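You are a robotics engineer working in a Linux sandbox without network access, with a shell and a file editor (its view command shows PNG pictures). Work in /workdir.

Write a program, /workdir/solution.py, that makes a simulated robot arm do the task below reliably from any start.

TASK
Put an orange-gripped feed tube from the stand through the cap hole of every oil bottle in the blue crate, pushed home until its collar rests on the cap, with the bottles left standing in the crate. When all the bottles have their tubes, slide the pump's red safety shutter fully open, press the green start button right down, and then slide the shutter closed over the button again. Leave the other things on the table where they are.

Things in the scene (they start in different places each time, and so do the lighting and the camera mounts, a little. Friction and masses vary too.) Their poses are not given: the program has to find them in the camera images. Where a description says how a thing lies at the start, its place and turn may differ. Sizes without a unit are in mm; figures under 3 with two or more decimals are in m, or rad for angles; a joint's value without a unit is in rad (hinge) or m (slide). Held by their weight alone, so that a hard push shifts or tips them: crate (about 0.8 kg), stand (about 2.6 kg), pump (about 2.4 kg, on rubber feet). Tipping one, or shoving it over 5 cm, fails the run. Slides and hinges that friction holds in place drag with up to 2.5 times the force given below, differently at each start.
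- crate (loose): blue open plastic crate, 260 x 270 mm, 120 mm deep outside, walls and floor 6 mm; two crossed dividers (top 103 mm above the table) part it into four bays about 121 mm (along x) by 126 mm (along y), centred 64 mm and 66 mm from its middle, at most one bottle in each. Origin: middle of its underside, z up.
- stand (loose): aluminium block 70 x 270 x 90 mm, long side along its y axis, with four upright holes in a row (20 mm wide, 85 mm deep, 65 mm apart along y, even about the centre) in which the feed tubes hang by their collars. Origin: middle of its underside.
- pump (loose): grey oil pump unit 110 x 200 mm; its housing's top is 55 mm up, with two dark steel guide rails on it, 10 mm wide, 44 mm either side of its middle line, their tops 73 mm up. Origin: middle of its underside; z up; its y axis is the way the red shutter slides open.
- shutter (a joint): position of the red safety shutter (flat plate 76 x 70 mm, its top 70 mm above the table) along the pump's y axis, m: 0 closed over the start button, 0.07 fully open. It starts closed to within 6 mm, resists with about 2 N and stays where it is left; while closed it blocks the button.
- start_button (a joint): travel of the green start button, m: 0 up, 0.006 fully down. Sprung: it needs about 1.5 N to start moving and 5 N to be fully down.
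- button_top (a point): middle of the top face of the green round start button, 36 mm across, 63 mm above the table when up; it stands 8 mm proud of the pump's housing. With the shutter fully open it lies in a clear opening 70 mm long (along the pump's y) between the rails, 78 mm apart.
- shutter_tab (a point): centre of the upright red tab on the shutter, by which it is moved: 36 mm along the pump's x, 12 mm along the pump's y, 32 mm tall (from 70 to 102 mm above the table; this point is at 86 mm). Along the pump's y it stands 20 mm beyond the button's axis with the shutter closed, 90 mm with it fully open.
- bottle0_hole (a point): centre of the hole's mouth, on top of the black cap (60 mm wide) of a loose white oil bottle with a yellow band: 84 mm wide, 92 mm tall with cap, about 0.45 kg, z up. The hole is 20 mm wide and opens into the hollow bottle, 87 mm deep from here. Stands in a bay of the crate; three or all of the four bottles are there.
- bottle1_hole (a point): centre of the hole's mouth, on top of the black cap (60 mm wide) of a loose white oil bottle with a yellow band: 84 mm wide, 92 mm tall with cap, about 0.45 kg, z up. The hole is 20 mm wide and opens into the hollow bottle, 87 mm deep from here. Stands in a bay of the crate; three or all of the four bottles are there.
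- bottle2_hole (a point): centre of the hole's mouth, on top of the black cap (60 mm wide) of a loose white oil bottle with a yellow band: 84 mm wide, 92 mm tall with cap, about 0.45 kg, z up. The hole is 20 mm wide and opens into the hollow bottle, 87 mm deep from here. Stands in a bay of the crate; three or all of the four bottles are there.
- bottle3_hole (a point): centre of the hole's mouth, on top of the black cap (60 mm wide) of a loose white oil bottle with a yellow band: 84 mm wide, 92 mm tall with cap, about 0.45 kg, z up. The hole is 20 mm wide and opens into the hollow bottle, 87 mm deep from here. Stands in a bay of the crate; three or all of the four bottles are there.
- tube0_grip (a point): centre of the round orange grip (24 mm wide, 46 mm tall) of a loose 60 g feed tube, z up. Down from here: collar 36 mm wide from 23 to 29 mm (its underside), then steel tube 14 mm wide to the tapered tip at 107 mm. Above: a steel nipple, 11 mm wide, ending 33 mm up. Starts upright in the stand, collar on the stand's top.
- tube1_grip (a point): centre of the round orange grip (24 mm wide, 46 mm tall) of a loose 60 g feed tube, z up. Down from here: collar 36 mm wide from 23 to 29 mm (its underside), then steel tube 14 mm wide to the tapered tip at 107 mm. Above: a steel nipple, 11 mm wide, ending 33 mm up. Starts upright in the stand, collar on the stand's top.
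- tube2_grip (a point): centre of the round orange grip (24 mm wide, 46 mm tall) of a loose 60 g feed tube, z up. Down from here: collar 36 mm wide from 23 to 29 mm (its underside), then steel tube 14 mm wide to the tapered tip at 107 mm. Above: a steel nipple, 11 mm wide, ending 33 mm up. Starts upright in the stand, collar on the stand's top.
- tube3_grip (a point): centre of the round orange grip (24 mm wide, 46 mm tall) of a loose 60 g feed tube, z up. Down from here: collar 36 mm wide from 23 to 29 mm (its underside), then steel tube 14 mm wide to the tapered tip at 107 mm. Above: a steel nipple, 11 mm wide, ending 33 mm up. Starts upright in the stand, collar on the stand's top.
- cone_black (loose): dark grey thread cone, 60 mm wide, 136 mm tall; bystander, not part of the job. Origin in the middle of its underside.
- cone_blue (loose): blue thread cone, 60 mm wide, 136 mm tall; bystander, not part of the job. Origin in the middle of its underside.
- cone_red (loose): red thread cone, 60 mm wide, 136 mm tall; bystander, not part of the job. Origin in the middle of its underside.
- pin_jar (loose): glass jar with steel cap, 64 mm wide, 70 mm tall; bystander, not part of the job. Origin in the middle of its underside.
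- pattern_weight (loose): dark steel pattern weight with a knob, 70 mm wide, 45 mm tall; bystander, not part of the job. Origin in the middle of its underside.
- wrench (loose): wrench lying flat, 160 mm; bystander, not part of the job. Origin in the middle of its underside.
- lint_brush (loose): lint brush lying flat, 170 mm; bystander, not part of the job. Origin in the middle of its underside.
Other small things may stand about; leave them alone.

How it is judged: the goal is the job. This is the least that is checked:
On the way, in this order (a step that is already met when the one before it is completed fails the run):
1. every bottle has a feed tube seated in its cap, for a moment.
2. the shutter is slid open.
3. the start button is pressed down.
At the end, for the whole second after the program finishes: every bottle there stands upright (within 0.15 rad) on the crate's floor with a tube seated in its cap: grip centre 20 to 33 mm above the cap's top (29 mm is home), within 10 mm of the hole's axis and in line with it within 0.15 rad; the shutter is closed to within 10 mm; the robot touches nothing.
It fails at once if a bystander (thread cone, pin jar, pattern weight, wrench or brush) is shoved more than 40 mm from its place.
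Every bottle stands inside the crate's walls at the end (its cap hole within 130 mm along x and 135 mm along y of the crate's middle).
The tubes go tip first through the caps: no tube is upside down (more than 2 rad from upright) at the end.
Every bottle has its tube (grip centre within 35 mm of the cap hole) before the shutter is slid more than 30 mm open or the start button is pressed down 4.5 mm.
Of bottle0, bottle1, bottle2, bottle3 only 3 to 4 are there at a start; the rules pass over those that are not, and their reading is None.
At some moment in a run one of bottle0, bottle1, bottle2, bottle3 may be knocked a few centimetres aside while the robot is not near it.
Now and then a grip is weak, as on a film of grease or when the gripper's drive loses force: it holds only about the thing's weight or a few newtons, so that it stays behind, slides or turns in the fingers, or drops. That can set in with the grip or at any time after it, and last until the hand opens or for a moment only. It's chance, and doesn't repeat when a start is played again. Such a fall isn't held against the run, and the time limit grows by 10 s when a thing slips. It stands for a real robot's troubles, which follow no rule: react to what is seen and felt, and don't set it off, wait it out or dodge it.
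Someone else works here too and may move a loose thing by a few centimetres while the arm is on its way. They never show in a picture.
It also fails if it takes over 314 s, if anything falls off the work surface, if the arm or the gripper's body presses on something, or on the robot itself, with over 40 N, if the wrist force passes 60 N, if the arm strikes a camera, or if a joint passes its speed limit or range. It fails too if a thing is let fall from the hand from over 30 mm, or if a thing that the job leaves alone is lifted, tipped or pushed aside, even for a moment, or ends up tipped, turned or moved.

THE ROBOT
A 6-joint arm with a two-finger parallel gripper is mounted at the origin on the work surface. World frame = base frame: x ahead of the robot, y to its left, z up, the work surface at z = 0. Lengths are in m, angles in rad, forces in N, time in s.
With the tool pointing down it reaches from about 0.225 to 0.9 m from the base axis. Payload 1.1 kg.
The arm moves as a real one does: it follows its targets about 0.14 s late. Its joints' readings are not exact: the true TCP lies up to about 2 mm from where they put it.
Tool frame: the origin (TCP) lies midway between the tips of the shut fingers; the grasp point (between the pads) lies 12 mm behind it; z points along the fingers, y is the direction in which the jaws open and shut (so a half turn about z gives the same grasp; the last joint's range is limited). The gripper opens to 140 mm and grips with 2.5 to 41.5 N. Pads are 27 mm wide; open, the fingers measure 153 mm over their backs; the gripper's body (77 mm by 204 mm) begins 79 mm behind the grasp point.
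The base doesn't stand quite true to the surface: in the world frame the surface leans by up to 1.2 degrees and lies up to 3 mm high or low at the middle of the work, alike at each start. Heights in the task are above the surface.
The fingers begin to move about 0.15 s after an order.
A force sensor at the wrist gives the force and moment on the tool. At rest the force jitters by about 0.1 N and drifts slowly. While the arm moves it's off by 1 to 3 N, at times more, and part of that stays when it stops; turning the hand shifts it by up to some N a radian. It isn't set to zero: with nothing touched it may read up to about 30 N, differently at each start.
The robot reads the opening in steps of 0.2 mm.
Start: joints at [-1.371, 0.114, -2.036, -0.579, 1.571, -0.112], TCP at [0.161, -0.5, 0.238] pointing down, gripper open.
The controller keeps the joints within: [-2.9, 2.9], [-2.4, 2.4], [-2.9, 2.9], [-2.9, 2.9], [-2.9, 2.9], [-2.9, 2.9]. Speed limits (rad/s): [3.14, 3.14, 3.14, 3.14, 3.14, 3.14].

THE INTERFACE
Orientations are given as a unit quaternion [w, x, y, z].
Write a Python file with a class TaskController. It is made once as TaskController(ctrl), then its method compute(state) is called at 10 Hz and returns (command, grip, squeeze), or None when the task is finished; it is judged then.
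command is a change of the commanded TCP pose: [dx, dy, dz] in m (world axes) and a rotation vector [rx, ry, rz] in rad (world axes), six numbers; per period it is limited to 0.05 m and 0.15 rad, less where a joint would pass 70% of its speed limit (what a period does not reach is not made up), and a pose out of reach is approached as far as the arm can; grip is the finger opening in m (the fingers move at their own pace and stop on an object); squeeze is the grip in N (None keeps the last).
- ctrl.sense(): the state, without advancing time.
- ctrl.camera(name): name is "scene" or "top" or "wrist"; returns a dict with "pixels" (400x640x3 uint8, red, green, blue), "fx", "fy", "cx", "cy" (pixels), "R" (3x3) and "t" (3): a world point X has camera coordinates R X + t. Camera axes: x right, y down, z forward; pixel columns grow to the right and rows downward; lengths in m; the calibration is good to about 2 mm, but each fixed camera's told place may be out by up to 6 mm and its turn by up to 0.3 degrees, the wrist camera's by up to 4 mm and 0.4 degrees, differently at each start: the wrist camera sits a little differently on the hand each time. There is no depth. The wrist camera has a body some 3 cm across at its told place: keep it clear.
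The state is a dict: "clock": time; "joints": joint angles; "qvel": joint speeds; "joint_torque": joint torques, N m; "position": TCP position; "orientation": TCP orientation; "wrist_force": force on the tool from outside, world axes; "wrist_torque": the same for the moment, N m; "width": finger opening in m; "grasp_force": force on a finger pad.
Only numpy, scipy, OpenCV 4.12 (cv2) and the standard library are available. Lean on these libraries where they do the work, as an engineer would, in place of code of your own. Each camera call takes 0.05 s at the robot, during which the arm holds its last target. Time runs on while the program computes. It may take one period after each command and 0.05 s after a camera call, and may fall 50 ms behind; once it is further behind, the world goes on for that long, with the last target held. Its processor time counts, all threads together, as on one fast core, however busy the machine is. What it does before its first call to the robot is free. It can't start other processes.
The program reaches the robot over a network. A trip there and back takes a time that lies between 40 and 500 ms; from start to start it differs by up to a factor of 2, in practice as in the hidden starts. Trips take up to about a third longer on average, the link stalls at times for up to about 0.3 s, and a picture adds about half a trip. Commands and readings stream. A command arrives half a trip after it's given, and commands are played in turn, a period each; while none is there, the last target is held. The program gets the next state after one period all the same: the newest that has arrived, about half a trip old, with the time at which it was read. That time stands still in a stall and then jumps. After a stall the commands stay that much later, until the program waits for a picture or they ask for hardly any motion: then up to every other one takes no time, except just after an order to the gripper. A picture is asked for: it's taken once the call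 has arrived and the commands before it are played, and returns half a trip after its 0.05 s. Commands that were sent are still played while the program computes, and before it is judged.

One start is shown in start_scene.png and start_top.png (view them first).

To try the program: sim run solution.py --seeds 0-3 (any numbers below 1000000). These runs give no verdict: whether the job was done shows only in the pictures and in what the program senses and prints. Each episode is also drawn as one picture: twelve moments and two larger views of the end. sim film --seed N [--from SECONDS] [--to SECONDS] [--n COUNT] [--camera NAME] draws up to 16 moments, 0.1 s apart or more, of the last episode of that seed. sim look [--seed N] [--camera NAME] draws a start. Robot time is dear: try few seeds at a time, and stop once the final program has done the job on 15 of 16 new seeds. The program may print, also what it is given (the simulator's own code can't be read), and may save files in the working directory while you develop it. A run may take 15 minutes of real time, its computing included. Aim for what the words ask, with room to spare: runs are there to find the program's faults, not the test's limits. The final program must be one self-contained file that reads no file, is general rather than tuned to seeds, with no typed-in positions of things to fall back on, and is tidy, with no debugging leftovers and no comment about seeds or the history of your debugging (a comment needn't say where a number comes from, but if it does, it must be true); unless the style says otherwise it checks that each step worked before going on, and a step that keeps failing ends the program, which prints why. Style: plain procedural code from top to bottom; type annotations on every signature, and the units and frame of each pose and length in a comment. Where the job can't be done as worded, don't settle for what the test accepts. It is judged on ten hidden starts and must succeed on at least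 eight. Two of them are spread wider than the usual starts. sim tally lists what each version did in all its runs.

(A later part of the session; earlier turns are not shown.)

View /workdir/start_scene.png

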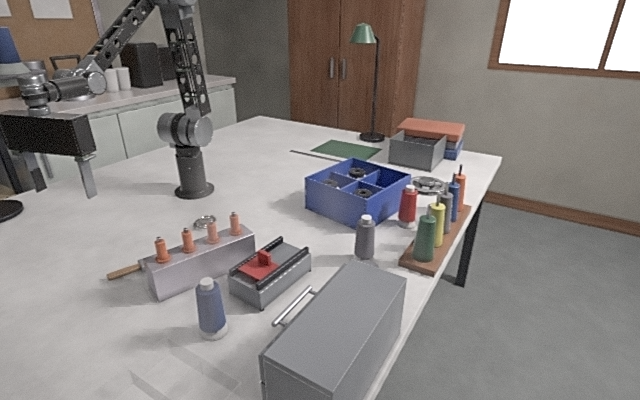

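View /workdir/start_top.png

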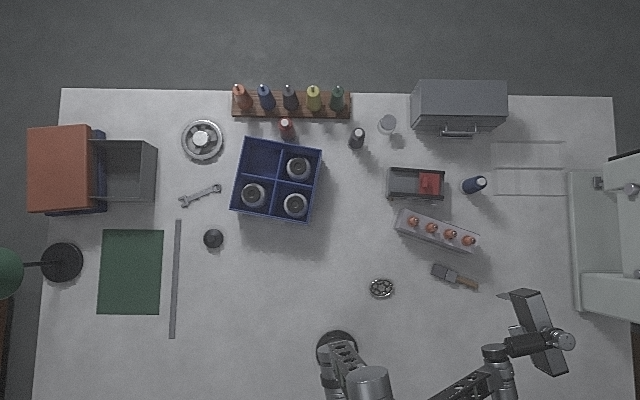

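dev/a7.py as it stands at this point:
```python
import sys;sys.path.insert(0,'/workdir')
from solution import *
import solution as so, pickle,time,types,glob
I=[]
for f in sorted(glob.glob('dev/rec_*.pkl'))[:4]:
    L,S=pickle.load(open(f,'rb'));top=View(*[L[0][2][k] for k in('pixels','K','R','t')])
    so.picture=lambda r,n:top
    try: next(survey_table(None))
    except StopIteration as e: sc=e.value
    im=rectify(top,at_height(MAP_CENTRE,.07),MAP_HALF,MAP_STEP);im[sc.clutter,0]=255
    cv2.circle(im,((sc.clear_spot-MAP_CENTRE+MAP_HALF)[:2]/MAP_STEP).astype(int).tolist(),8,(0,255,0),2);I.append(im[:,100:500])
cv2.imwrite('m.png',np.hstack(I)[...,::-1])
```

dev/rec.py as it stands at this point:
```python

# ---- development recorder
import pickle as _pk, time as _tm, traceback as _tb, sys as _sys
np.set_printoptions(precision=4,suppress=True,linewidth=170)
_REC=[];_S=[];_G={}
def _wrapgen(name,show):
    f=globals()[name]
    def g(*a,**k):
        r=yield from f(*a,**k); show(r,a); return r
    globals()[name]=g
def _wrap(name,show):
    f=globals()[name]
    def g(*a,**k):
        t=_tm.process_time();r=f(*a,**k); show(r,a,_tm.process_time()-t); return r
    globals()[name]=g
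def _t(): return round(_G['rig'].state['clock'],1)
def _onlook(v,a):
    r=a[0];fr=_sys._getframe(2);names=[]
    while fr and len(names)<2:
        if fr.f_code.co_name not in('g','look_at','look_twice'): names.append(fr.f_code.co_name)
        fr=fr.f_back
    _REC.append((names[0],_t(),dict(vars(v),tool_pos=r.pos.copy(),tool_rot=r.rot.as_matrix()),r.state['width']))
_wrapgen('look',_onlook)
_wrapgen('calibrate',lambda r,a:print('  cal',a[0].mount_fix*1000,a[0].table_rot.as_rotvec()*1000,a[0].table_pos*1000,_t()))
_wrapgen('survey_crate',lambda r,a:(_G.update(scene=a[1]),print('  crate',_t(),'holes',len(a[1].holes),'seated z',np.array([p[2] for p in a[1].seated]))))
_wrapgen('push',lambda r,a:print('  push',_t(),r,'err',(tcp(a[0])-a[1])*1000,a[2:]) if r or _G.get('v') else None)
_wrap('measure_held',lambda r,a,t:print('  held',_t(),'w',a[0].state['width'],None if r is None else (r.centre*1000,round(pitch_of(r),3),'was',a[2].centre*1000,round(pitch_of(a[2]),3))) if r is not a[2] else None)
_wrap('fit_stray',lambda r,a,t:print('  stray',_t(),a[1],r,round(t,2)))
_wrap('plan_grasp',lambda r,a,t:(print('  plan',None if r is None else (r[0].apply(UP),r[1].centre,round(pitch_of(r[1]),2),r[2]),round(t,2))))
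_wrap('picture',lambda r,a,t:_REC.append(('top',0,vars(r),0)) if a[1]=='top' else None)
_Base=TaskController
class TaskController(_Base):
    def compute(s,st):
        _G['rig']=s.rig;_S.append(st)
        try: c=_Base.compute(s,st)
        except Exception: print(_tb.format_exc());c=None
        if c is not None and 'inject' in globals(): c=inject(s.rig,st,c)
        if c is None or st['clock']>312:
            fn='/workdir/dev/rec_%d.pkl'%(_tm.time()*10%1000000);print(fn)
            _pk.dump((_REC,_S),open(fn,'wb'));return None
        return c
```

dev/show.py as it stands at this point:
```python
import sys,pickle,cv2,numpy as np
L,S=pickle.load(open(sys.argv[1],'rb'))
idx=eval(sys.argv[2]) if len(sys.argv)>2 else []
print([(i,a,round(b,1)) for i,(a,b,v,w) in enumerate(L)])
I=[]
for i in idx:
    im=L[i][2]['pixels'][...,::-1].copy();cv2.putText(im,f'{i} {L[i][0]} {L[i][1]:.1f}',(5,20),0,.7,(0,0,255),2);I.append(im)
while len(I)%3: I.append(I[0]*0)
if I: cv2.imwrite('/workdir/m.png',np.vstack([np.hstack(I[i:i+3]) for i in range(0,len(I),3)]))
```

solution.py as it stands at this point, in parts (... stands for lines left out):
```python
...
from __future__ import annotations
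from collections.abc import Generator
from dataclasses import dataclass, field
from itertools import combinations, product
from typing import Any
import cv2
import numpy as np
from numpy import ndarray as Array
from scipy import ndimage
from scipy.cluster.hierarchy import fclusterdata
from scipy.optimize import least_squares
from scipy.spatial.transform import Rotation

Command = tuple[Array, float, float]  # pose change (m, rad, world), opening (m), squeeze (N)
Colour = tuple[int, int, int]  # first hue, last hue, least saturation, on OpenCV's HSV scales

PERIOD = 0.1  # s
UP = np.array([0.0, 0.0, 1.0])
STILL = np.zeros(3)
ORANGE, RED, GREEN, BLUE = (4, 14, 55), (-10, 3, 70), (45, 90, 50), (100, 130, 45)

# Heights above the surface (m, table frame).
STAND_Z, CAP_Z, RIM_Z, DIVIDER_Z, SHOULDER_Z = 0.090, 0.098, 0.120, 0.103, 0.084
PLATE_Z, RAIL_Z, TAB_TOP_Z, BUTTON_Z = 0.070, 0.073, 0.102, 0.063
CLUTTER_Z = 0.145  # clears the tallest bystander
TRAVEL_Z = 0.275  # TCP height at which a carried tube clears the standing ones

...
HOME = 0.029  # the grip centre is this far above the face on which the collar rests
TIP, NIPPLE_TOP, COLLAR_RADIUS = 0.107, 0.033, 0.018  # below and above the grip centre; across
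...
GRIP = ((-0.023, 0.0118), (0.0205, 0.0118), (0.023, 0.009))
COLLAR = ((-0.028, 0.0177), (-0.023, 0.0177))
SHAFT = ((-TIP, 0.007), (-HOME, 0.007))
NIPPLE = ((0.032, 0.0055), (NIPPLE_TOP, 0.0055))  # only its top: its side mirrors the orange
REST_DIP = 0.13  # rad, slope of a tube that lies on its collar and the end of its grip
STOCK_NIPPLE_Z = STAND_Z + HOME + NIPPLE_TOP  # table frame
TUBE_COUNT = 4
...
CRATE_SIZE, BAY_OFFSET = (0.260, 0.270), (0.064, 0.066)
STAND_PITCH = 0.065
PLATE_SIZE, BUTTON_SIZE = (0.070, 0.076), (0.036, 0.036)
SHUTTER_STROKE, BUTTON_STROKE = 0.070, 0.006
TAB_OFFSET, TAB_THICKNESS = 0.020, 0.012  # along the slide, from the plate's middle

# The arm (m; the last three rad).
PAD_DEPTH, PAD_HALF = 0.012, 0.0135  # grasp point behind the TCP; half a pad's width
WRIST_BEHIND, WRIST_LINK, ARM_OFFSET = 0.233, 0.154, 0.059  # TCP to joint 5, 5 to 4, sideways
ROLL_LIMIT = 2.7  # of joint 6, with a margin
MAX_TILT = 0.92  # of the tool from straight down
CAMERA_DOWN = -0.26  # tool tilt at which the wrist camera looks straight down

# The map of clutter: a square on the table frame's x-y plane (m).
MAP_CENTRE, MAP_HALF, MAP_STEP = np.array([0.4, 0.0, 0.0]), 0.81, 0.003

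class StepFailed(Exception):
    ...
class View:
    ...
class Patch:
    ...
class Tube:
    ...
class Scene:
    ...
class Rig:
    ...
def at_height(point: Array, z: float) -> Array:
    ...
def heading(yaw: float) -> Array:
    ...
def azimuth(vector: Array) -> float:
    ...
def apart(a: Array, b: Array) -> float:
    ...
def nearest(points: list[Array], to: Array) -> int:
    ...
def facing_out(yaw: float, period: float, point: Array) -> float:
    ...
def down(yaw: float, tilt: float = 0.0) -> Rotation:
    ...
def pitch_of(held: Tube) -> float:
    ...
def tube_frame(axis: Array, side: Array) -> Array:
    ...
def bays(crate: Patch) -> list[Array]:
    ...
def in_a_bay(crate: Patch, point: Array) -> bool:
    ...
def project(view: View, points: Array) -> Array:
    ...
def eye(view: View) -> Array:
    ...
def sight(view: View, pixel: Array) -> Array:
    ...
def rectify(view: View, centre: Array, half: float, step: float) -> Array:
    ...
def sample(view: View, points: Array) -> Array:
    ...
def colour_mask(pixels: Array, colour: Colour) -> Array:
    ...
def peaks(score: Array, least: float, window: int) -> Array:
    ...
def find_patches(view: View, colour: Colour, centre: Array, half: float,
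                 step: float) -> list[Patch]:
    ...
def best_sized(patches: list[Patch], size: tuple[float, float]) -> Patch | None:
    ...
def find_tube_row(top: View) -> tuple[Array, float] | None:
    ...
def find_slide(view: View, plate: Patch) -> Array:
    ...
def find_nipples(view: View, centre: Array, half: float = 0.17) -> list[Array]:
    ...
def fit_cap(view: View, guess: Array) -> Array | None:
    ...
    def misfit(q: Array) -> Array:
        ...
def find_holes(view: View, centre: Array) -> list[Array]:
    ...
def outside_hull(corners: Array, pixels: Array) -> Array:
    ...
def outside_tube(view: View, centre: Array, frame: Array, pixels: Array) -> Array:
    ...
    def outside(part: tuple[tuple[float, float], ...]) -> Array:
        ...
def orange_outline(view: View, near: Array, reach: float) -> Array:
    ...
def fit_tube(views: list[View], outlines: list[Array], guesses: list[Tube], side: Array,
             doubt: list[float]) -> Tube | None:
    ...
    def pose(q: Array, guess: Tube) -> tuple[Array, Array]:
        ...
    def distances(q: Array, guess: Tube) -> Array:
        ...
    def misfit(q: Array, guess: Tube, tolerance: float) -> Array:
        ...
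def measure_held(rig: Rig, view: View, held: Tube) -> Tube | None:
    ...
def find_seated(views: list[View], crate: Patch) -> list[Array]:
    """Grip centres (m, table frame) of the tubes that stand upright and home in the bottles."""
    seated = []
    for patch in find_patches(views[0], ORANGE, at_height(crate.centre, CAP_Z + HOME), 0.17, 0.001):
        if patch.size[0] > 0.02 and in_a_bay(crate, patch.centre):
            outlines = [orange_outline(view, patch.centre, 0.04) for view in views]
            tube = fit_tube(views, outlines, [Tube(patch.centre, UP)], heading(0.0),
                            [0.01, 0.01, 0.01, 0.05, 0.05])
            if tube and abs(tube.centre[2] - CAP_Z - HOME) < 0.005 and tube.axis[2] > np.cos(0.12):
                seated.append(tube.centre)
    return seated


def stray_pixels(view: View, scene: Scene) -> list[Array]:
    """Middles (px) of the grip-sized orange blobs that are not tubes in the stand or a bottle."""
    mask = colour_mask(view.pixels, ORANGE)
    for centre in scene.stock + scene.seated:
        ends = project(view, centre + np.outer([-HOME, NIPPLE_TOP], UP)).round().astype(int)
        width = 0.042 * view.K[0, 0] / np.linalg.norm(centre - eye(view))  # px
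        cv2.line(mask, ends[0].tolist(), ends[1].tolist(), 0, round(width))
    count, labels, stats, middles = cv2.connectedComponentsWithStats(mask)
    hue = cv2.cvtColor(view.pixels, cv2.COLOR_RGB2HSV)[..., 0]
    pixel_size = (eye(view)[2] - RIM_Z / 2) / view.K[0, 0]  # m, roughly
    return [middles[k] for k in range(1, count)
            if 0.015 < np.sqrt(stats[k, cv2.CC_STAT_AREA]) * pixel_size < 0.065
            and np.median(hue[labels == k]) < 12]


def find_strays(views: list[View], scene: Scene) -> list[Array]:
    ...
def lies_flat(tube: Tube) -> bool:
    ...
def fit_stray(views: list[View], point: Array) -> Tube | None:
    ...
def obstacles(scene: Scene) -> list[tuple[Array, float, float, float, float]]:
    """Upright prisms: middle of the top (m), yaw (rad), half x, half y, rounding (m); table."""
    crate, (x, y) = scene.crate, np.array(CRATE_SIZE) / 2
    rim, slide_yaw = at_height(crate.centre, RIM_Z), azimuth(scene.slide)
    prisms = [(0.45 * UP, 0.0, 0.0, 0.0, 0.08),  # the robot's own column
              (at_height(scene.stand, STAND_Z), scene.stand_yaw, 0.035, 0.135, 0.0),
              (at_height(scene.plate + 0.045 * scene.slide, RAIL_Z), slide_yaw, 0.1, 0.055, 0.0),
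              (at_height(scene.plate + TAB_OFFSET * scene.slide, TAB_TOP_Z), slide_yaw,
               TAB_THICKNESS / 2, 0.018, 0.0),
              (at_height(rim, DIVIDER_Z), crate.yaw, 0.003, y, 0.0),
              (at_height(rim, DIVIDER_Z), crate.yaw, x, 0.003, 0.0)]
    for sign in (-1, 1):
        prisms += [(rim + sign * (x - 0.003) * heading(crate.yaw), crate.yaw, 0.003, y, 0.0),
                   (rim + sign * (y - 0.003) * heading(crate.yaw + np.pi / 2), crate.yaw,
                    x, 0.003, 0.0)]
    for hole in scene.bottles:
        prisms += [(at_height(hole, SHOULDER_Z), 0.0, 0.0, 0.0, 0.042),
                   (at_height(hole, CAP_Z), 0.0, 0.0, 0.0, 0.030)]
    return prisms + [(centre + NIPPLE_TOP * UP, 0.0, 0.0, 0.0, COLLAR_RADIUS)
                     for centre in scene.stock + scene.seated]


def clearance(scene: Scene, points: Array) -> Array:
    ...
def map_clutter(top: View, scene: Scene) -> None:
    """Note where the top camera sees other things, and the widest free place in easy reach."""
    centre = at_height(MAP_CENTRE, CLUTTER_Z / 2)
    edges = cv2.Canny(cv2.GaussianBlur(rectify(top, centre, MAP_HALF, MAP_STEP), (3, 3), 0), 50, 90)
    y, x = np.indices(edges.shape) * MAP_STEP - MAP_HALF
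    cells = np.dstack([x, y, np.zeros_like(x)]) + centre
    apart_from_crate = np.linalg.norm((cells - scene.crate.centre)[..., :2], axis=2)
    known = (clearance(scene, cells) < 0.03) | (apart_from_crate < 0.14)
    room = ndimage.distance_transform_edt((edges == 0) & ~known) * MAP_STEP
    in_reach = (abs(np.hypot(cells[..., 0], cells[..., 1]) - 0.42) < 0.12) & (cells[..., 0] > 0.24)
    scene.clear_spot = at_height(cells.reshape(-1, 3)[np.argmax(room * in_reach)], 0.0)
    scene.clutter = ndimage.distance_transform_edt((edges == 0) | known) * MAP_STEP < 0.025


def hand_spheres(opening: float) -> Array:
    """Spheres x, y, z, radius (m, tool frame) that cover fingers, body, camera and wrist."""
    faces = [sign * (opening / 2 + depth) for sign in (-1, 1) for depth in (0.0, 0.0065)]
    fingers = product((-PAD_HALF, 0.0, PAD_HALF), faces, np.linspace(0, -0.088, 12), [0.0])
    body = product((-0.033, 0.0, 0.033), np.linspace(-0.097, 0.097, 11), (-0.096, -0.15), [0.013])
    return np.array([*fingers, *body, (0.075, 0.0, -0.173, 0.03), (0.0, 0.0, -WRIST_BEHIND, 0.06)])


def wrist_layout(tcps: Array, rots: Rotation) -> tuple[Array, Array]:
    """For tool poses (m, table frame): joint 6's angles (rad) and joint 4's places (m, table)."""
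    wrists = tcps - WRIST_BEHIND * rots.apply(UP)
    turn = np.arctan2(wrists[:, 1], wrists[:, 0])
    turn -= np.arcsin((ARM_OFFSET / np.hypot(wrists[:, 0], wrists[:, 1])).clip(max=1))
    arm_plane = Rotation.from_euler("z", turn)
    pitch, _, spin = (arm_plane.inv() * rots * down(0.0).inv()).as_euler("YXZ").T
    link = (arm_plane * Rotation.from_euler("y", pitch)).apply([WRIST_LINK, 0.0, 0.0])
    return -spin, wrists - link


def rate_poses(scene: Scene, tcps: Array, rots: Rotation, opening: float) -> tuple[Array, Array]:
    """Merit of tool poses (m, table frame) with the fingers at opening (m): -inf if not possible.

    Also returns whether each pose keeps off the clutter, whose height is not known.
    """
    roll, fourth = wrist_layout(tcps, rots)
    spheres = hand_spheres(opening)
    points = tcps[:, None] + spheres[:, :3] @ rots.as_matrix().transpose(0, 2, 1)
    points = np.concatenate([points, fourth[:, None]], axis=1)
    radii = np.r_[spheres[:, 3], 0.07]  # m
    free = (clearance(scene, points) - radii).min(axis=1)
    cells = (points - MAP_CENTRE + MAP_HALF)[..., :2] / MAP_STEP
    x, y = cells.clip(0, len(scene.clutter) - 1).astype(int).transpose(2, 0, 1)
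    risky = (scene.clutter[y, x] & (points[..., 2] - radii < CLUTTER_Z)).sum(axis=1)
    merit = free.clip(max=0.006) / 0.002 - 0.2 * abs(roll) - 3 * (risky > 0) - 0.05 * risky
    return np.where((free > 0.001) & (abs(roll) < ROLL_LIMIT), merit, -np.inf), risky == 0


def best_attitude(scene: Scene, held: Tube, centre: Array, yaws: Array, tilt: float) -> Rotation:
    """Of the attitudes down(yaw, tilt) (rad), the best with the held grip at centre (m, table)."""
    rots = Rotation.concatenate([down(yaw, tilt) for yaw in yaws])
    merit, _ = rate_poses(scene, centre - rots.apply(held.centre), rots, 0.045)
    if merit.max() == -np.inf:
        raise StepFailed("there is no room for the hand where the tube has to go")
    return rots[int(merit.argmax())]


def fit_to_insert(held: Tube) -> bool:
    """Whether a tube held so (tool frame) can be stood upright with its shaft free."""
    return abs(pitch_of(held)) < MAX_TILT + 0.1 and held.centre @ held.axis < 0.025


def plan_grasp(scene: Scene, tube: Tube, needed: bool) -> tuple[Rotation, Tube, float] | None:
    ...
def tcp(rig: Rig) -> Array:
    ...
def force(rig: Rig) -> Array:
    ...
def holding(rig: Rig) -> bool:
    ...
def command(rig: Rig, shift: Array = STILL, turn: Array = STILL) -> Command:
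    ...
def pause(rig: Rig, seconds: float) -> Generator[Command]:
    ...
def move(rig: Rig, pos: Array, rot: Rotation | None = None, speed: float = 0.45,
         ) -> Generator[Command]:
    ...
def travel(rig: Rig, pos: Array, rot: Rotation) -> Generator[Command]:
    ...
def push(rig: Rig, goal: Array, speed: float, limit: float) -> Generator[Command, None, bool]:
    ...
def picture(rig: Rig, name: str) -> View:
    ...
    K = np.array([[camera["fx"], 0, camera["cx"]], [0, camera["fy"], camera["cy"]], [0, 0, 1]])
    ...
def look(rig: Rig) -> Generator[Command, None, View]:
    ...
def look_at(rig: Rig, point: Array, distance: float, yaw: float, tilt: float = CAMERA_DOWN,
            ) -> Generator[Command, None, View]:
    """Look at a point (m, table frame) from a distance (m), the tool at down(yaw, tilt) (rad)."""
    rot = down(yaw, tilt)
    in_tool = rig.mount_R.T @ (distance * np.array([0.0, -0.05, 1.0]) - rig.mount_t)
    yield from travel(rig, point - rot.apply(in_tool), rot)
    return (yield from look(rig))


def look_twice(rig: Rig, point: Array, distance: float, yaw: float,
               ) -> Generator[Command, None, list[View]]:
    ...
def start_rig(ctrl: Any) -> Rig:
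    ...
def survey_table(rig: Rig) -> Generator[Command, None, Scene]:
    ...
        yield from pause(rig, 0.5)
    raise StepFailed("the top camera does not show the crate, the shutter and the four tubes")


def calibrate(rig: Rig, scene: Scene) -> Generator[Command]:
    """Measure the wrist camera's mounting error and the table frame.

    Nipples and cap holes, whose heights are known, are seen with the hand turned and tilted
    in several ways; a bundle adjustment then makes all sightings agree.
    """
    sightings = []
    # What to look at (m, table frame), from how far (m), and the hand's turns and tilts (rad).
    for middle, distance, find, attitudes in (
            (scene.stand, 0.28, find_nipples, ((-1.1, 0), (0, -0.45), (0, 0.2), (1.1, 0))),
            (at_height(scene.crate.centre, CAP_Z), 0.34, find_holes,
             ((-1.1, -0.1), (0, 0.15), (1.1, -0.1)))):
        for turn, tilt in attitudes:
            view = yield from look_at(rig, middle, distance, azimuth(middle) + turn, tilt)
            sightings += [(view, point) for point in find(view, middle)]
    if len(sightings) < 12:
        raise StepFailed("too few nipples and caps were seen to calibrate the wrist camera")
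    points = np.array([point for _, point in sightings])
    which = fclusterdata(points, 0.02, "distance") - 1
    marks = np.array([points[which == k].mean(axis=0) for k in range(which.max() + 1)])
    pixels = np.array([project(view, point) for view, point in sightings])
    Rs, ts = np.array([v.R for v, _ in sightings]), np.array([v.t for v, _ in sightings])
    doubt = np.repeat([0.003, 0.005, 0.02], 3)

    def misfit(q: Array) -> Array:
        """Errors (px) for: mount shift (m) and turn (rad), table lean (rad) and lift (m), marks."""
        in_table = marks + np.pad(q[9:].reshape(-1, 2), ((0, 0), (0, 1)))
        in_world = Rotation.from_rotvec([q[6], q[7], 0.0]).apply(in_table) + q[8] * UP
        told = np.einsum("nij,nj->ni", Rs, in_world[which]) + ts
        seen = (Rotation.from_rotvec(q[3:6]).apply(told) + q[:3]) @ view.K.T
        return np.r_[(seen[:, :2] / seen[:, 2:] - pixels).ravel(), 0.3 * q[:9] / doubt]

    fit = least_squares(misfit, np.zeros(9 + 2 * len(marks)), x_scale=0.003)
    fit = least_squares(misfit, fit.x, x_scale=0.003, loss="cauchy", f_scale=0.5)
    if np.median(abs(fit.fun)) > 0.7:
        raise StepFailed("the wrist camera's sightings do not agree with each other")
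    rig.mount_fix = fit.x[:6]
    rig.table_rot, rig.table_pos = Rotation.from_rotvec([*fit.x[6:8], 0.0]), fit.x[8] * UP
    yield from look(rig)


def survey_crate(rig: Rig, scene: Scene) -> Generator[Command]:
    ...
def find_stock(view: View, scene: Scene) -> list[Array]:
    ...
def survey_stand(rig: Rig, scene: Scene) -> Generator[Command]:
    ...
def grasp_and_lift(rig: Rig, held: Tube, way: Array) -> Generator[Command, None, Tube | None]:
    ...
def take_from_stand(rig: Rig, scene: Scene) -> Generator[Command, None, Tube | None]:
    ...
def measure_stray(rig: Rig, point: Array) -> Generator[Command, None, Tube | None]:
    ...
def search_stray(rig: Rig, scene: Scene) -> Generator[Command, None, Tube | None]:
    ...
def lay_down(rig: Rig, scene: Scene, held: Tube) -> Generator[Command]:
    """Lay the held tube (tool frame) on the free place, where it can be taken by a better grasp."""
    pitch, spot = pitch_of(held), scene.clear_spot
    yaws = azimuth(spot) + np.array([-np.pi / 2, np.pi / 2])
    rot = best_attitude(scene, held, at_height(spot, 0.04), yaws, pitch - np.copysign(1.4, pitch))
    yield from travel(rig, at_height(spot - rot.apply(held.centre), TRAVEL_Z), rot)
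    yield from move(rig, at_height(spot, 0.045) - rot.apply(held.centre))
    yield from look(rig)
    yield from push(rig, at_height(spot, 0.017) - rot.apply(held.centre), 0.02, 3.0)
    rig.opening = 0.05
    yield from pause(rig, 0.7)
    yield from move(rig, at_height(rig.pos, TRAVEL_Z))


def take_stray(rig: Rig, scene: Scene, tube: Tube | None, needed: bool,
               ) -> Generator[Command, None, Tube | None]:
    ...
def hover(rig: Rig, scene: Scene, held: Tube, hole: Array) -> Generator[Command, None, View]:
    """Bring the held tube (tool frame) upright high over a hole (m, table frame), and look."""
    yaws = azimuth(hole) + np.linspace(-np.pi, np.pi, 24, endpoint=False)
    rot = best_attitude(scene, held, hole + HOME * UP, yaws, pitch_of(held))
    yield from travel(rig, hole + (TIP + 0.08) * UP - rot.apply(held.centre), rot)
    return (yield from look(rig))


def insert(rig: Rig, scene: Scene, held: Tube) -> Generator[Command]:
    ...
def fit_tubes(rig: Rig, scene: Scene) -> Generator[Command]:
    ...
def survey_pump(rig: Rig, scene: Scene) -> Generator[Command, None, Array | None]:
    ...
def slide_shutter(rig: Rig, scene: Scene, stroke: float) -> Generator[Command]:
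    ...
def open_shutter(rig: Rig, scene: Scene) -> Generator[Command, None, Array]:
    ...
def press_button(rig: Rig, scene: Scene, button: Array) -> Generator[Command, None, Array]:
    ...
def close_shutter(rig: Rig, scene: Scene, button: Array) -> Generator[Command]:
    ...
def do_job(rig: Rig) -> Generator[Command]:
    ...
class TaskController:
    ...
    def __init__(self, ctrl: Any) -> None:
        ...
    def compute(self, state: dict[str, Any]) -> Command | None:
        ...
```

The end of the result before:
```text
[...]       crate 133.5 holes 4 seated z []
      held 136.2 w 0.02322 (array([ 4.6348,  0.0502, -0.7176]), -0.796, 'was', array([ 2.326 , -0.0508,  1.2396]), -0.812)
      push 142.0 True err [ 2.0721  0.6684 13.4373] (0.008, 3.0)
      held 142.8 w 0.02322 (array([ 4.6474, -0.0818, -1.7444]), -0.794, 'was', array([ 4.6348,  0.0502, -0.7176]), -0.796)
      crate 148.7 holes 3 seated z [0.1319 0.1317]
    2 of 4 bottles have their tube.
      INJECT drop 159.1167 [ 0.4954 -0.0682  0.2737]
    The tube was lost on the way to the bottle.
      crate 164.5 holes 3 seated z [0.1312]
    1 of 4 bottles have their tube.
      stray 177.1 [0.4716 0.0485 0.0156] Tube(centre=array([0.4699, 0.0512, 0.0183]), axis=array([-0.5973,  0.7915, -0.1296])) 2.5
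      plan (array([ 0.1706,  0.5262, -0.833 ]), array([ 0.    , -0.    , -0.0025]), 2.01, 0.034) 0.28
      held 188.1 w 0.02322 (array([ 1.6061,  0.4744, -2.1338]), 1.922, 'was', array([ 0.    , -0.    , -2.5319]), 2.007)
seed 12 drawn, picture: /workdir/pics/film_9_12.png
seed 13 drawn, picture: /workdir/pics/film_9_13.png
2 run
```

```bash
cd /workdir; ls -la dev/*.pkl; sim film --seed 13 --from 187.5 --to 192.7 --n 12; sim film --seed 13 --from 60 --to 97 --n 16
```

View /workdir/pics/part_2_13.png

View /workdir/pics/part_3_13.png

```text
-rw-r--r-- 1 agent agent 12300660 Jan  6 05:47 dev/p1.pkl
-rw-r--r-- 1 agent agent 36654289 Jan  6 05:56 dev/rec_14981.pkl
-rw-r--r-- 1 agent agent 30595746 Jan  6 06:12 dev/rec_159434.pkl
-rw-r--r-- 1 agent agent 36073971 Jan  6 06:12 dev/rec_159634.pkl
-rw-r--r-- 1 agent agent 53890925 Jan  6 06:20 dev/rec_164228.pkl
-rw-r--r-- 1 agent agent 38216162 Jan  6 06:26 dev/rec_168016.pkl
-rw-r--r-- 1 agent agent 67108864 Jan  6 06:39 dev/rec_175601.pkl
picture: /workdir/pics/part_2_13.png
picture: /workdir/pics/part_3_13.png
```

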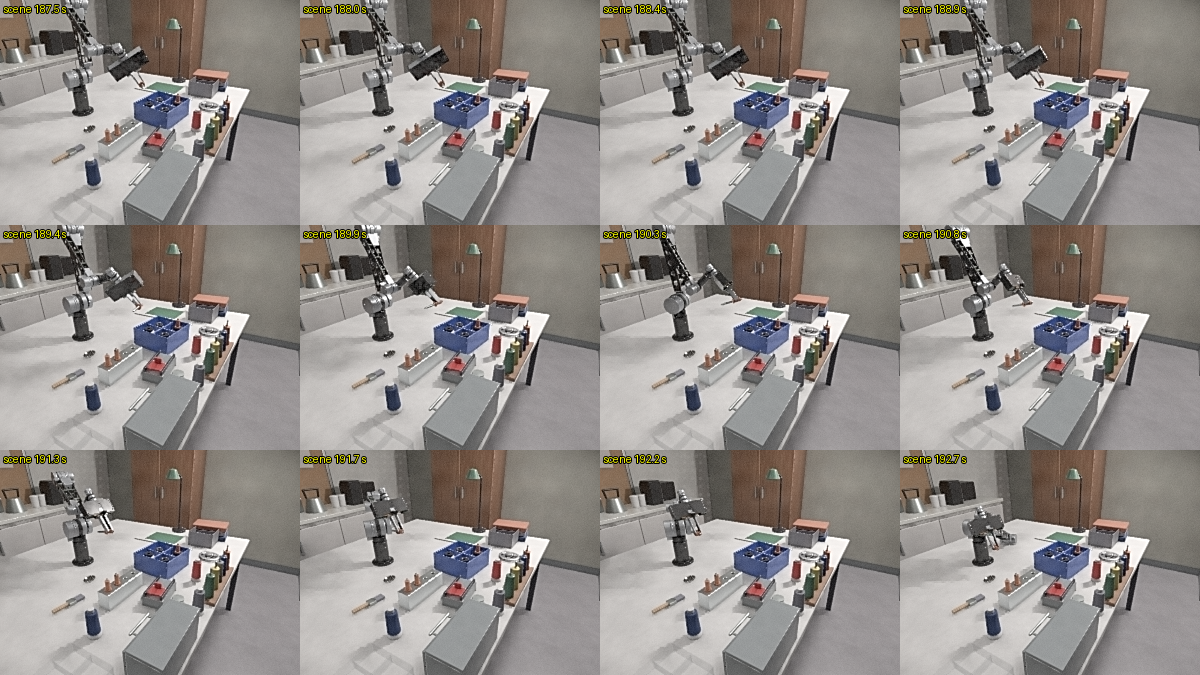

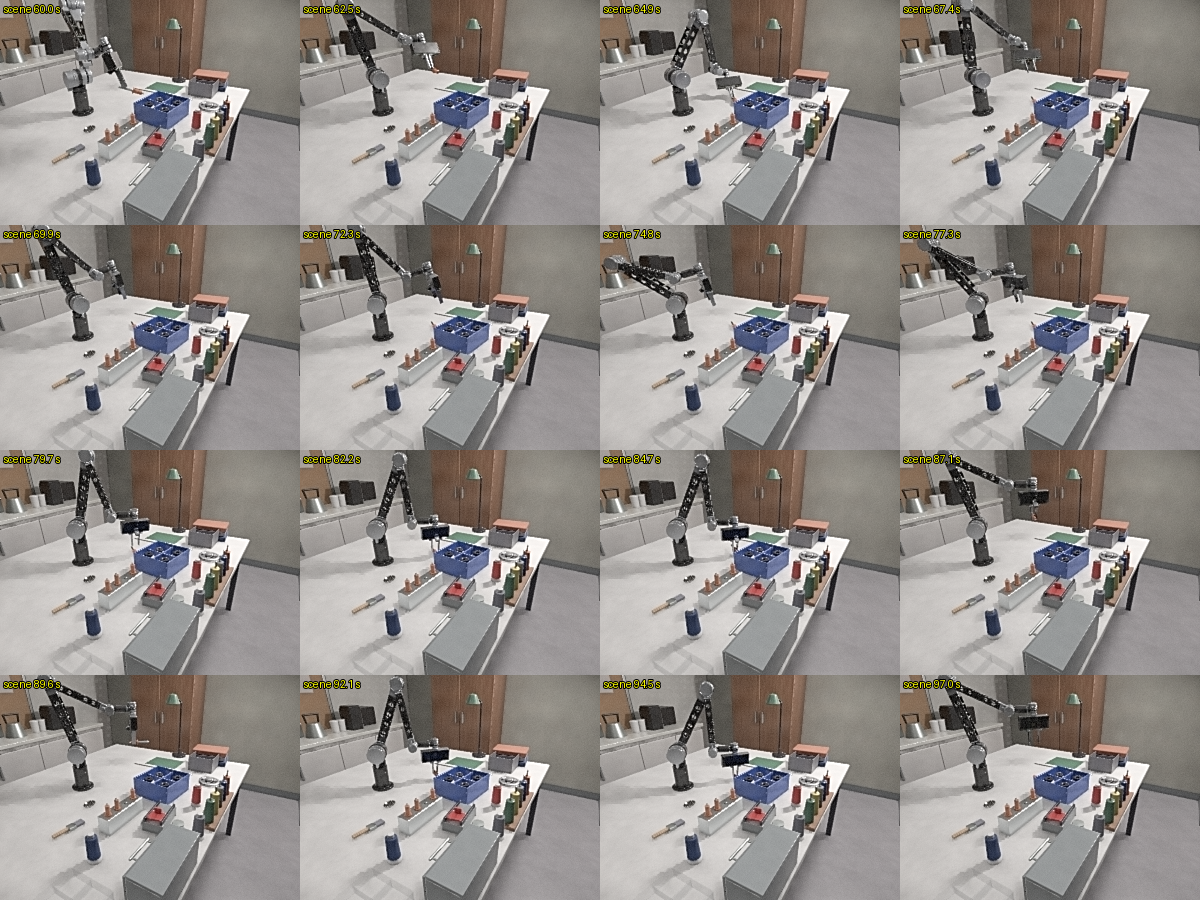

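```bash
cd /workdir; rm dev/rec_175601.pkl; python3 - <<'E'
s=open('solution.py').read()
def rep(a,b):
    global s
    assert s.count(a)==1,(s.count(a),a)
    s=s.replace(a,b)
def block(a,b,new):
    global s
    i=s.index(a);j=s.index(b,i);s=s[:i]+new+s[j:]
block("def wrist_layout(","def rate_poses(",'''def arm_coordinates(tcps: Array, rots: Rotation) -> Array:
    """Tool poses (m, table frame) as the arm sees them, one to a row.

    The columns: the turn of the arm's plane (rad), how far out joint 4 is in it (m), the TCP's
    height (m), and the hand's pitch in that plane, swing out of it and spin (rad).
    """
    wrists = tcps - WRIST_BEHIND * rots.apply(UP)
    out = np.sqrt((wrists[:, 0] ** 2 + wrists[:, 1] ** 2 - ARM_OFFSET ** 2).clip(0))
    turn = np.arctan2(wrists[:, 1], wrists[:, 0]) - np.arctan2(ARM_OFFSET, out)
    hand = (Rotation.from_euler("z", -turn) * rots * down(0.0).inv()).as_euler("YXZ")
    return np.column_stack([turn, out - WRIST_LINK * np.cos(hand[:, 0]), tcps[:, 2], hand])


def arm_poses(arm: Array) -> tuple[Array, Rotation, Array]:
    """The TCPs (m), tool attitudes and places of joint 4 (m; table frame) for arm coordinates."""
    plane = Rotation.from_euler("z", arm[:, 0])
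    rots = plane * Rotation.from_euler("YXZ", arm[:, 3:]) * down(0.0)
    link = (plane * Rotation.from_euler("y", arm[:, 3])).apply([WRIST_LINK, 0.0, 0.0])
    to_tcp = link + WRIST_BEHIND * rots.apply(UP)
    fourth = plane.apply(np.column_stack([arm[:, 1], np.full(len(arm), ARM_OFFSET),
                                          arm[:, 2] - to_tcp[:, 2]]))
    return fourth + to_tcp, rots, fourth


''')
rep("    roll, fourth = wrist_layout(tcps, rots)\n","    arm = arm_coordinates(tcps, rots)\n    spin, fourth = abs(arm[:, 5]), arm_poses(arm)[2]\n")
rep("0.2 * abs(roll)","0.2 * spin")
rep("    return np.where((free > 0.001) & (abs(roll) < ROLL_LIMIT), merit, -np.inf), risky == 0",
"    possible = (free > 0.001) & (spin < MAX_SPIN) & (arm[:, 1] > MIN_REACH)\n    return np.where(possible, merit, -np.inf), risky == 0")
rep("ROLL_LIMIT = 2.7  # of joint 6, with a margin","MIN_REACH = 0.15  # joint 4 stays this far ahead of the shoulder\nMAX_SPIN = 2.7  # of joint 6, with a margin")
rep('''    prisms = [(0.45 * UP, 0.0, 0.0, 0.0, 0.08),  # the robot's own column
              (at_height(scene.stand''','''    prisms = [(0.33 * UP, 0.0, 0.0, 0.0, 0.08),  # the robot's own column
              (at_height(scene.stand''')
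block("def move(","def push(",'''def smooth_phases(length: float, angle: float, speed: float) -> Array:
    """From 0 to 1 by periods, for a gentle move of length (m) and angle (rad) at speed (m/s)."""
    seconds = max(1.5 * length / speed, np.sqrt(5 * length), 1.2 * angle, np.sqrt(angle))
    phase = np.linspace(0, 1, int(seconds / PERIOD) + 2)
    return phase ** 2 * (3 - 2 * phase)


def move(rig: Rig, pos: Array, rot: Rotation | None = None, speed: float = TOP_SPEED,
         ) -> Generator[Command]:
    """Go straight to pos (m) and rot (table frame), at up to speed (m/s)."""
    shift = pos - rig.pos
    turn = STILL if rot is None else (rot * rig.rot.inv()).as_rotvec()
    for share in np.diff(smooth_phases(np.linalg.norm(shift), np.linalg.norm(turn), speed)):
        yield command(rig, share * shift, share * turn)


def swing(rig: Rig, pos: Array, rot: Rotation) -> Generator[Command]:
    """Go to pos (m) and rot (table frame) evenly in arm coordinates, so within the arm's range."""
    start, end = arm_coordinates(np.array([rig.pos, pos]), Rotation.concatenate([rig.rot, rot]))
    change = end - start
    length = max(np.linalg.norm(pos - rig.pos), 2 * abs(change[1]))  # m
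    angle = max(np.linalg.norm(change[3:]), abs(change[0]), (rot * rig.rot.inv()).magnitude())
    tcps, rots, _ = arm_poses(start + np.outer(smooth_phases(length, angle, TOP_SPEED)[1:], change))
    for k, waypoint in enumerate(tcps):
        yield command(rig, waypoint - rig.pos, (rots[k] * rig.rot.inv()).as_rotvec())


def travel(rig: Rig, pos: Array, rot: Rotation) -> Generator[Command]:
    """Go to pos (m) and rot (table frame) over the top of things."""
    lowest = TRAVEL_Z if holding(rig) and rig.opening == 0 else 0.22  # m, TCP height
    if rig.pos[2] < lowest - 0.01:
        yield from move(rig, at_height(rig.pos, lowest))
    yield from swing(rig, at_height(pos, max(pos[2], lowest)), rot)
    if pos[2] < lowest:
        yield from move(rig, pos)


''')
rep("PERIOD = 0.1  # s\n","PERIOD = 0.1  # s\nTOP_SPEED = 0.45  # m/s\n")
rep('''    yield from travel(rig, point - rot.apply(in_tool), rot)
''','''    arm = arm_coordinates(np.array([point - rot.apply(in_tool)]), Rotation.concatenate([rot]))
    arm[:, 1] = arm[:, 1].clip(MIN_REACH)
    yield from travel(rig, arm_poses(arm)[0][0], rot)
''')
open('solution.py','w').write(s)
r=open('dev/rec.py').read()
r=r.replace("_pk.dump((_REC,_S),open(fn,'wb'))","_pk.dump(([(a,b,dict(v,pixels=cv2.imencode('.png',v['pixels'])[1]),w) for a,b,v,w in _REC[:150]],_S),open(fn,'wb'))")
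open('dev/rec.py','w').write(r)
open('dev/ld.py','w').write('''import pickle,cv2
def load(f):
    L,S=pickle.load(open(f,'rb'))
    for l in L:
        if l[2]['pixels'].ndim<3: l[2]['pixels']=cv2.imdecode(l[2]['pixels'],1)
    return L,S
''')
E
sed -i "s/L,S=pickle.load(open(sys.argv\[1\],'rb'))/from ld import load;L,S=load(sys.argv[1])/" dev/show.py dev/a10.py
cat > dev/touch.py <<'E'

def do_job(rig):
    scene=yield from survey_table(rig)
    for P,d in ((scene.stand,.28),(at_height(scene.crate.centre,CAP_Z),.34)):
        for turn,tilt,aside in ((-1.1,-.1,0),(0,-.26,-.12),(0,-.45,0),(0,.25,0),(0,-.26,.12),(1.1,-.1,0)):
            a=azimuth(P)
            v=yield from look_at(rig,P+aside*heading(a+np.pi/2),d,a+turn,tilt)
    hs=find_holes(v,P);rig.opening=0
    for Q in (at_height(hs[0]+[.02,0,0],CAP_Z),at_height(scene.stand,STAND_Z)):
        yield from travel(rig,Q+.015*UP,down(azimuth(Q) if Q[2]>.095 else scene.stand_yaw+1.57*np.sign(-scene.stand_yaw+azimuth(Q))));yield from look(rig)
        yield from push(rig,Q-.02*UP,.008,3.);yield from pause(rig,.4);print('touch',tcp(rig)-Q[2]*UP)
    yield from move(rig,at_height(rig.pos,.22))
E
cat solution.py dev/rec.py dev/touch.py > dev/d.py; sim run dev/d.py --seeds 12-13
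```

```text
seed 12: stopped at 40.17 s: the force at the wrist passed 60 N (40.17 s, 0.11 s of it while the program computed)
  peaks (forces smoothed over 0.04 s; joint_speed as a share of its limit): {'wrist_N': 64.65, 'joint_speed': 0.39}; upsets: ['bottle1 knocked at 14.1 s']
  printed:
      push 36.1 True err [ 0.8545 -0.3389 18.0493] (0.008, 3.0)
    touch [ 0.6036  0.0431 -0.0018]
seed 13: stopped at 40.36 s: the force at the wrist passed 60 N (40.36 s, 0.12 s of it while the program computed)
  peaks (forces smoothed over 0.04 s; joint_speed as a share of its limit): {'wrist_N': 61.04, 'joint_speed': 0.39}
  printed:
      push 35.8 True err [ 0.585  -0.2025 17.5142] (0.008, 3.0)
    touch [ 0.5959  0.1411 -0.0025]
seed 12 drawn, picture: /workdir/pics/film_11_12.png
seed 13 drawn, picture: /workdir/pics/film_11_13.png
2 run
```

```bash
cd /workdir; python3 - <<'E'
s=open('solution.py').read()
def rep(a,b):
    global s
    assert s.count(a)==1,(s.count(a),a)
    s=s.replace(a,b)
def block(a,b,new):
    global s
    i=s.index(a);j=s.index(b,i);s=s[:i]+new+s[j:]
block("    Nipples and cap holes, whose","    if len(sightings) < 12",'''    Nipples and cap holes, whose heights are known, are seen with the hand turned, tilted and
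    shifted in several ways; a bundle adjustment then makes all sightings agree.
    """
    # The hand's turn and tilt (rad) and its sideways shift (m) for each picture.
    poses = [(-1.1, -0.1, 0.0), (0.0, -0.3, -0.1), (0.0, 0.25, 0.0), (0.0, -0.3, 0.1),
             (1.1, -0.1, 0.0)]
    sightings = []
    for middle, distance, find, order in (
            (scene.stand, 0.28, find_nipples, poses),
            (at_height(scene.crate.centre, CAP_Z), 0.34, find_holes, poses[::-1])):
        for turn, tilt, aside in order:
            point = middle + aside * heading(azimuth(middle) + np.pi / 2)  # m, table frame
            view = yield from look_at(rig, point, distance, azimuth(middle) + turn, tilt)
            sightings += [(view, point) for point in find(view, middle)]
''')
rep("len(sightings) < 12","len(sightings) < 16")
block("    seated = []\n    for patch in find_patches(views[0], ORANGE","def stray_pixels",'''    patches = find_patches(views[0], ORANGE, at_height(crate.centre, CAP_Z + HOME), 0.17, 0.001)
    seated = []
    for bay in bays(crate):
        guesses = [Tube(patch.centre, UP) for patch in patches
                   if patch.size[1] > 0.02 and apart(patch.centre, bay) < 0.045]
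        if guesses:
            outlines = [orange_outline(view, at_height(bay, CAP_Z + HOME), 0.06) for view in views]
            tube = fit_tube(views, outlines, guesses, heading(0.0), [0.01, 0.01, 0.01, 0.05, 0.05])
            if (tube and abs(tube.centre[2] - CAP_Z - HOME) < 0.007
                    and tube.axis[2] > np.cos(0.15) and apart(tube.centre, bay) < 0.035):
                seated.append(tube.centre)
    return seated


''')
block("def best_attitude(","def fit_to_insert",'''def rate_attitudes(scene: Scene, held: Tube, centre: Array, yaws: Array, tilt: float) -> Array:
    """Merits of the attitudes down(yaw, tilt) (rad) with the held grip at centre (m, table)."""
    rots = Rotation.concatenate([down(yaw, tilt) for yaw in yaws])
    return rate_poses(scene, centre - rots.apply(held.centre), rots, 0.045)[0]


def best_yaw(merits: Array) -> float:
    """The one of YAWS (rad, table frame) with the highest merit."""
    if merits.max() == -np.inf:
        raise StepFailed("there is no room for the hand where the tube has to go")
    return YAWS[merits.argmax()]


''')
rep("STILL = np.zeros(3)\n","STILL = np.zeros(3)\nYAWS = np.linspace(-np.pi, np.pi, 24, endpoint=False)  # rad, the hand's headings to choose from\n")
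rep('''    yaws = azimuth(hole) + np.linspace(-np.pi, np.pi, 24, endpoint=False)
    rot = best_attitude(scene, held, hole + HOME * UP, yaws, pitch_of(held))
''','''    tilt = pitch_of(held)
    rot = down(best_yaw(rate_attitudes(scene, held, hole + HOME * UP, YAWS, tilt)), tilt)
''')
block("    pitch, spot = pitch_of(held), scene.clear_spot","    yield from look(rig)\n    yield from push(rig, at_height(spot",'''    spot = at_height(scene.clear_spot, 0.06)  # m, grip centre, table frame
    tilt = pitch_of(held) - np.copysign(np.pi / 2, pitch_of(held))
    to_nipple = YAWS + (np.pi if pitch_of(held) > 0 else 0.0)  # rad
    regrasp = [rate_attitudes(scene, Tube(STILL, -UP), at_height(spot, 0.025), yaws, lean)
               for yaws, lean in ((to_nipple, MAX_TILT), (to_nipple + np.pi, -MAX_TILT))]
    rot = down(best_yaw(rate_attitudes(scene, held, spot, YAWS, tilt) + np.maximum(*regrasp)), tilt)
    yield from travel(rig, spot - rot.apply(held.centre), rot)
''')
rep("at_height(spot, 0.017) - rot.apply(held.centre), 0.02, 3.0)","at_height(spot, 0.015) - rot.apply(held.centre), 0.025, 3.0)")
rep("(abs(np.hypot(cells[..., 0], cells[..., 1]) - 0.42) < 0.12) & (cells[..., 0] > 0.24)","(abs(np.hypot(cells[..., 0], cells[..., 1]) - 0.45) < 0.12) & (cells[..., 0] > 0.2)")
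open('solution.py','w').write(s)
E
python3 dev/a7.py; (cat solution.py dev/rec.py dev/inj.py; echo "NDROP=2;FRAC=(.0,.8)") > dev/d.py; sim run dev/d.py --seeds 12-13
```

```text
seed 12: ran (153.73 s, 6.45 s of it while the program computed)
  peaks (forces smoothed over 0.04 s; joint_speed as a share of its limit): {'wrist_N': 39.74, 'joint_speed': 0.39}; upsets: ['bottle1 knocked at 14.1 s']
  printed:
      cal [ 0.3787 -1.2485 -3.1934  1.273  -4.8249  0.0298] [-6.1402 -2.8056  0.    ] [-0.     -0.     -4.0023] 25.3
      crate 28.7 holes 4 seated z []
    0 of 4 bottles have their tube.
      INJECT drop 39.625 [ 0.5364 -0.104   0.2742]
    The tube was lost on the way to the bottle.
      crate 45.3 holes 4 seated z []
    0 of 4 bottles have their tube.
      stray 58.2 [ 0.5467 -0.0751  0.0184] Tube(centre=array([ 0.5486, -0.0713,  0.017 ]), axis=array([ 0.1613,  0.9784, -0.1296])) 2.42
      plan (array([-0.0211, -0.1279, -0.9916]), array([-0.    , -0.    , -0.0105]), 1.57, 0.042) 0.29
      push 66.4 True err [ 1.1398  0.1984 13.7002] (0.03, 6.0)
    The fingers met something on their way down to the fallen tube.
      crate 72.0 holes 4 seated z []
    0 of 4 bottles have their tube.
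      stray 85.0 [ 0.5468 -0.075   0.0184] Tube(centre=array([ 0.5486, -0.0713,  0.0168]), axis=array([ 0.1604,  0.9785, -0.1296])) 2.28
      plan (array([-0.021 , -0.1279, -0.9916]), array([-0.    ,  0.    , -0.0105]), 1.57, 0.042) 0.28
      push 92.6 True err [ 2.9395  0.0449 13.7671] (0.03, 6.0)
    The fingers met something on their way down to the fallen tube.
      crate 98.1 holes 4 seated z []
    0 of 4 bottles have their tube.
      stray 111.0 [ 0.5466 -0.0752  0.0194] Tube(centre=array([ 0.5486, -0.0713,  0.0169]), axis=array([ 0.1621,  0.9782, -0.1296])) 2.31
      plan (array([-0.0212, -0.1279, -0.9916]), array([-0.    , -0.    , -0.0105]), 1.57, 0.042) 0.27
      push 118.4 True err [ 1.599  -0.0754 13.8114] (0.03, 6.0)
    The fingers met something on their way down to the fallen tube.
      crate 123.9 holes 4 seated z []
    0 of 4 bottles have their tube.
      stray 136.9 [ 0.5468 -0.0749  0.0191] Tube(centre=array([ 0.5485, -0.0714,  0.0166]), axis=array([ 0.1593,  0.9787, -0.1296])) 1.92
      plan (array([-0.0208, -0.1279, -0.9916]), array([-0.    , -0.    , -0.0105]), 1.57, 0.042) 0.23
      push 143.9 True err [ 2.467   0.0879 13.9641] (0.03, 6.0)
    The fingers met something on their way down to the fallen tube.
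      crate 149.4 holes 4 seated z []
    0 of 4 bottles have their tube.
    Stopped: a fallen tube that is needed cannot be picked up.
    /workdir/dev/rec_180477.pkl
seed 13: ran (213.9 s, 11.44 s of it while the program computed)
  peaks (forces smoothed over 0.04 s; joint_speed as a share of its limit): {'wrist_N': 8.06, 'joint_speed': 0.51}; upsets: ['bottle0 knocked at 45.0 s']
  printed:
      cal [ 1.6175 -0.1372 -1.9204  3.837   2.107   0.3153] [-6.7228 -7.9714  0.    ] [-0.     -0.     -6.2793] 25.3
      crate 28.6 holes 4 seated z []
    0 of 4 bottles have their tube.
      INJECT drop 39.3667 [0.5935 0.0587 0.2745]
    The tube was lost on the way to the bottle.
      crate 45.2 holes 4 seated z []
    0 of 4 bottles have their tube.
      stray 58.7 [0.7421 0.1928 0.0209] Tube(centre=array([0.7383, 0.1888, 0.0173]), axis=array([-0.6977, -0.7045, -0.1296])) 2.4
      plan (array([-0.3255, -0.3286, -0.8866]), array([-0.    , -0.    , -0.0034]), 2.18, 0.042) 0.3
      held 71.2 w 0.02365 (array([ 0.5564, -0.2675, -8.8947]), 1.679, 'was', array([-0.    , -0.    , -3.3653]), 2.182)
      push 78.8 True err [ 0.9087  0.3248 10.1909] (0.025, 3.0)
      stray 88.6 [0.202 0.291 0.018] Tube(centre=array([0.2048, 0.2901, 0.0192]), axis=array([-0.6932,  0.719 , -0.0503])) 2.3
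      plan (array([ 0.5148, -0.534 , -0.6707]), array([ 0.    ,  0.    , -0.0013]), -0.79, 0.042) 0.32
      held 101.0 w 0.023435 (array([ 3.9392, -0.1862, -3.9854]), -0.805, 'was', array([ 0.    ,  0.    , -1.3492]), -0.785)
      crate 106.7 holes 4 seated z []
      held 109.5 w 0.023435 (array([ 4.3514, -0.1951, -0.3522]), -0.828, 'was', array([ 3.9392, -0.1862, -3.9854]), -0.805)
      push 114.2 True err [ 0.7653  0.0963 11.8344] (0.008, 3.0)
      held 114.9 w 0.023435 (array([ 4.2602, -0.0626, -0.8895]), -0.822, 'was', array([ 4.3514, -0.1951, -0.3522]), -0.828)
      crate 120.8 holes 3 seated z [0.1292]
    1 of 4 bottles have their tube.
      INJECT drop 131.0417 [ 0.5127 -0.0203  0.2741]
    The tube was lost on the way to the bottle.
      crate 136.6 holes 3 seated z [0.1293]
    1 of 4 bottles have their tube.
      stray 149.4 [0.58   0.0075 0.0144] Tube(centre=array([0.5835, 0.0099, 0.0162]), axis=array([ 0.8261,  0.5484, -0.1296])) 2.18
      plan None 0.29
    There is no safe way to grasp the fallen tube.
      crate 154.7 holes 3 seated z [0.1296]
    1 of 4 bottles have their tube.
      stray 167.4 [0.5801 0.0075 0.0143] Tube(centre=array([0.5835, 0.0099, 0.0163]), axis=array([ 0.8248,  0.5504, -0.1296])) 2.16
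      plan None 0.25
    There is no safe way to grasp the fallen tube.
      crate 172.6 holes 3 seated z [0.1297]
    1 of 4 bottles have their tube.
      stray 185.5 [0.58   0.0074 0.0143] Tube(centre=array([0.5835, 0.0099, 0.0163]), axis=array([ 0.8256,  0.5491, -0.1296])) 2.25
      plan None 0.3
    There is no safe way to grasp the fallen tube.
      crate 190.8 holes 3 seated z [0.1295]
    1 of 4 bottles have their tube.
      stray 203.9 [0.5798 0.0076 0.0158] Tube(centre=array([0.5834, 0.0098, 0.0164]), axis=array([ 0.8252,  0.5497, -0.1296])) 2.34
      plan None 0.27
    There is no safe way to grasp the fallen tube.
      crate 209.4 holes 3 seated z [0.1294]
    1 of 4 bottles have their tube.
    Stopped: a fallen tube that is needed cannot be picked up.
    /workdir/dev/rec_181812.pkl
seed 12 drawn, picture: /workdir/pics/film_13_12.png
seed 13 drawn, picture: /workdir/pics/film_13_13.png
2 run
```

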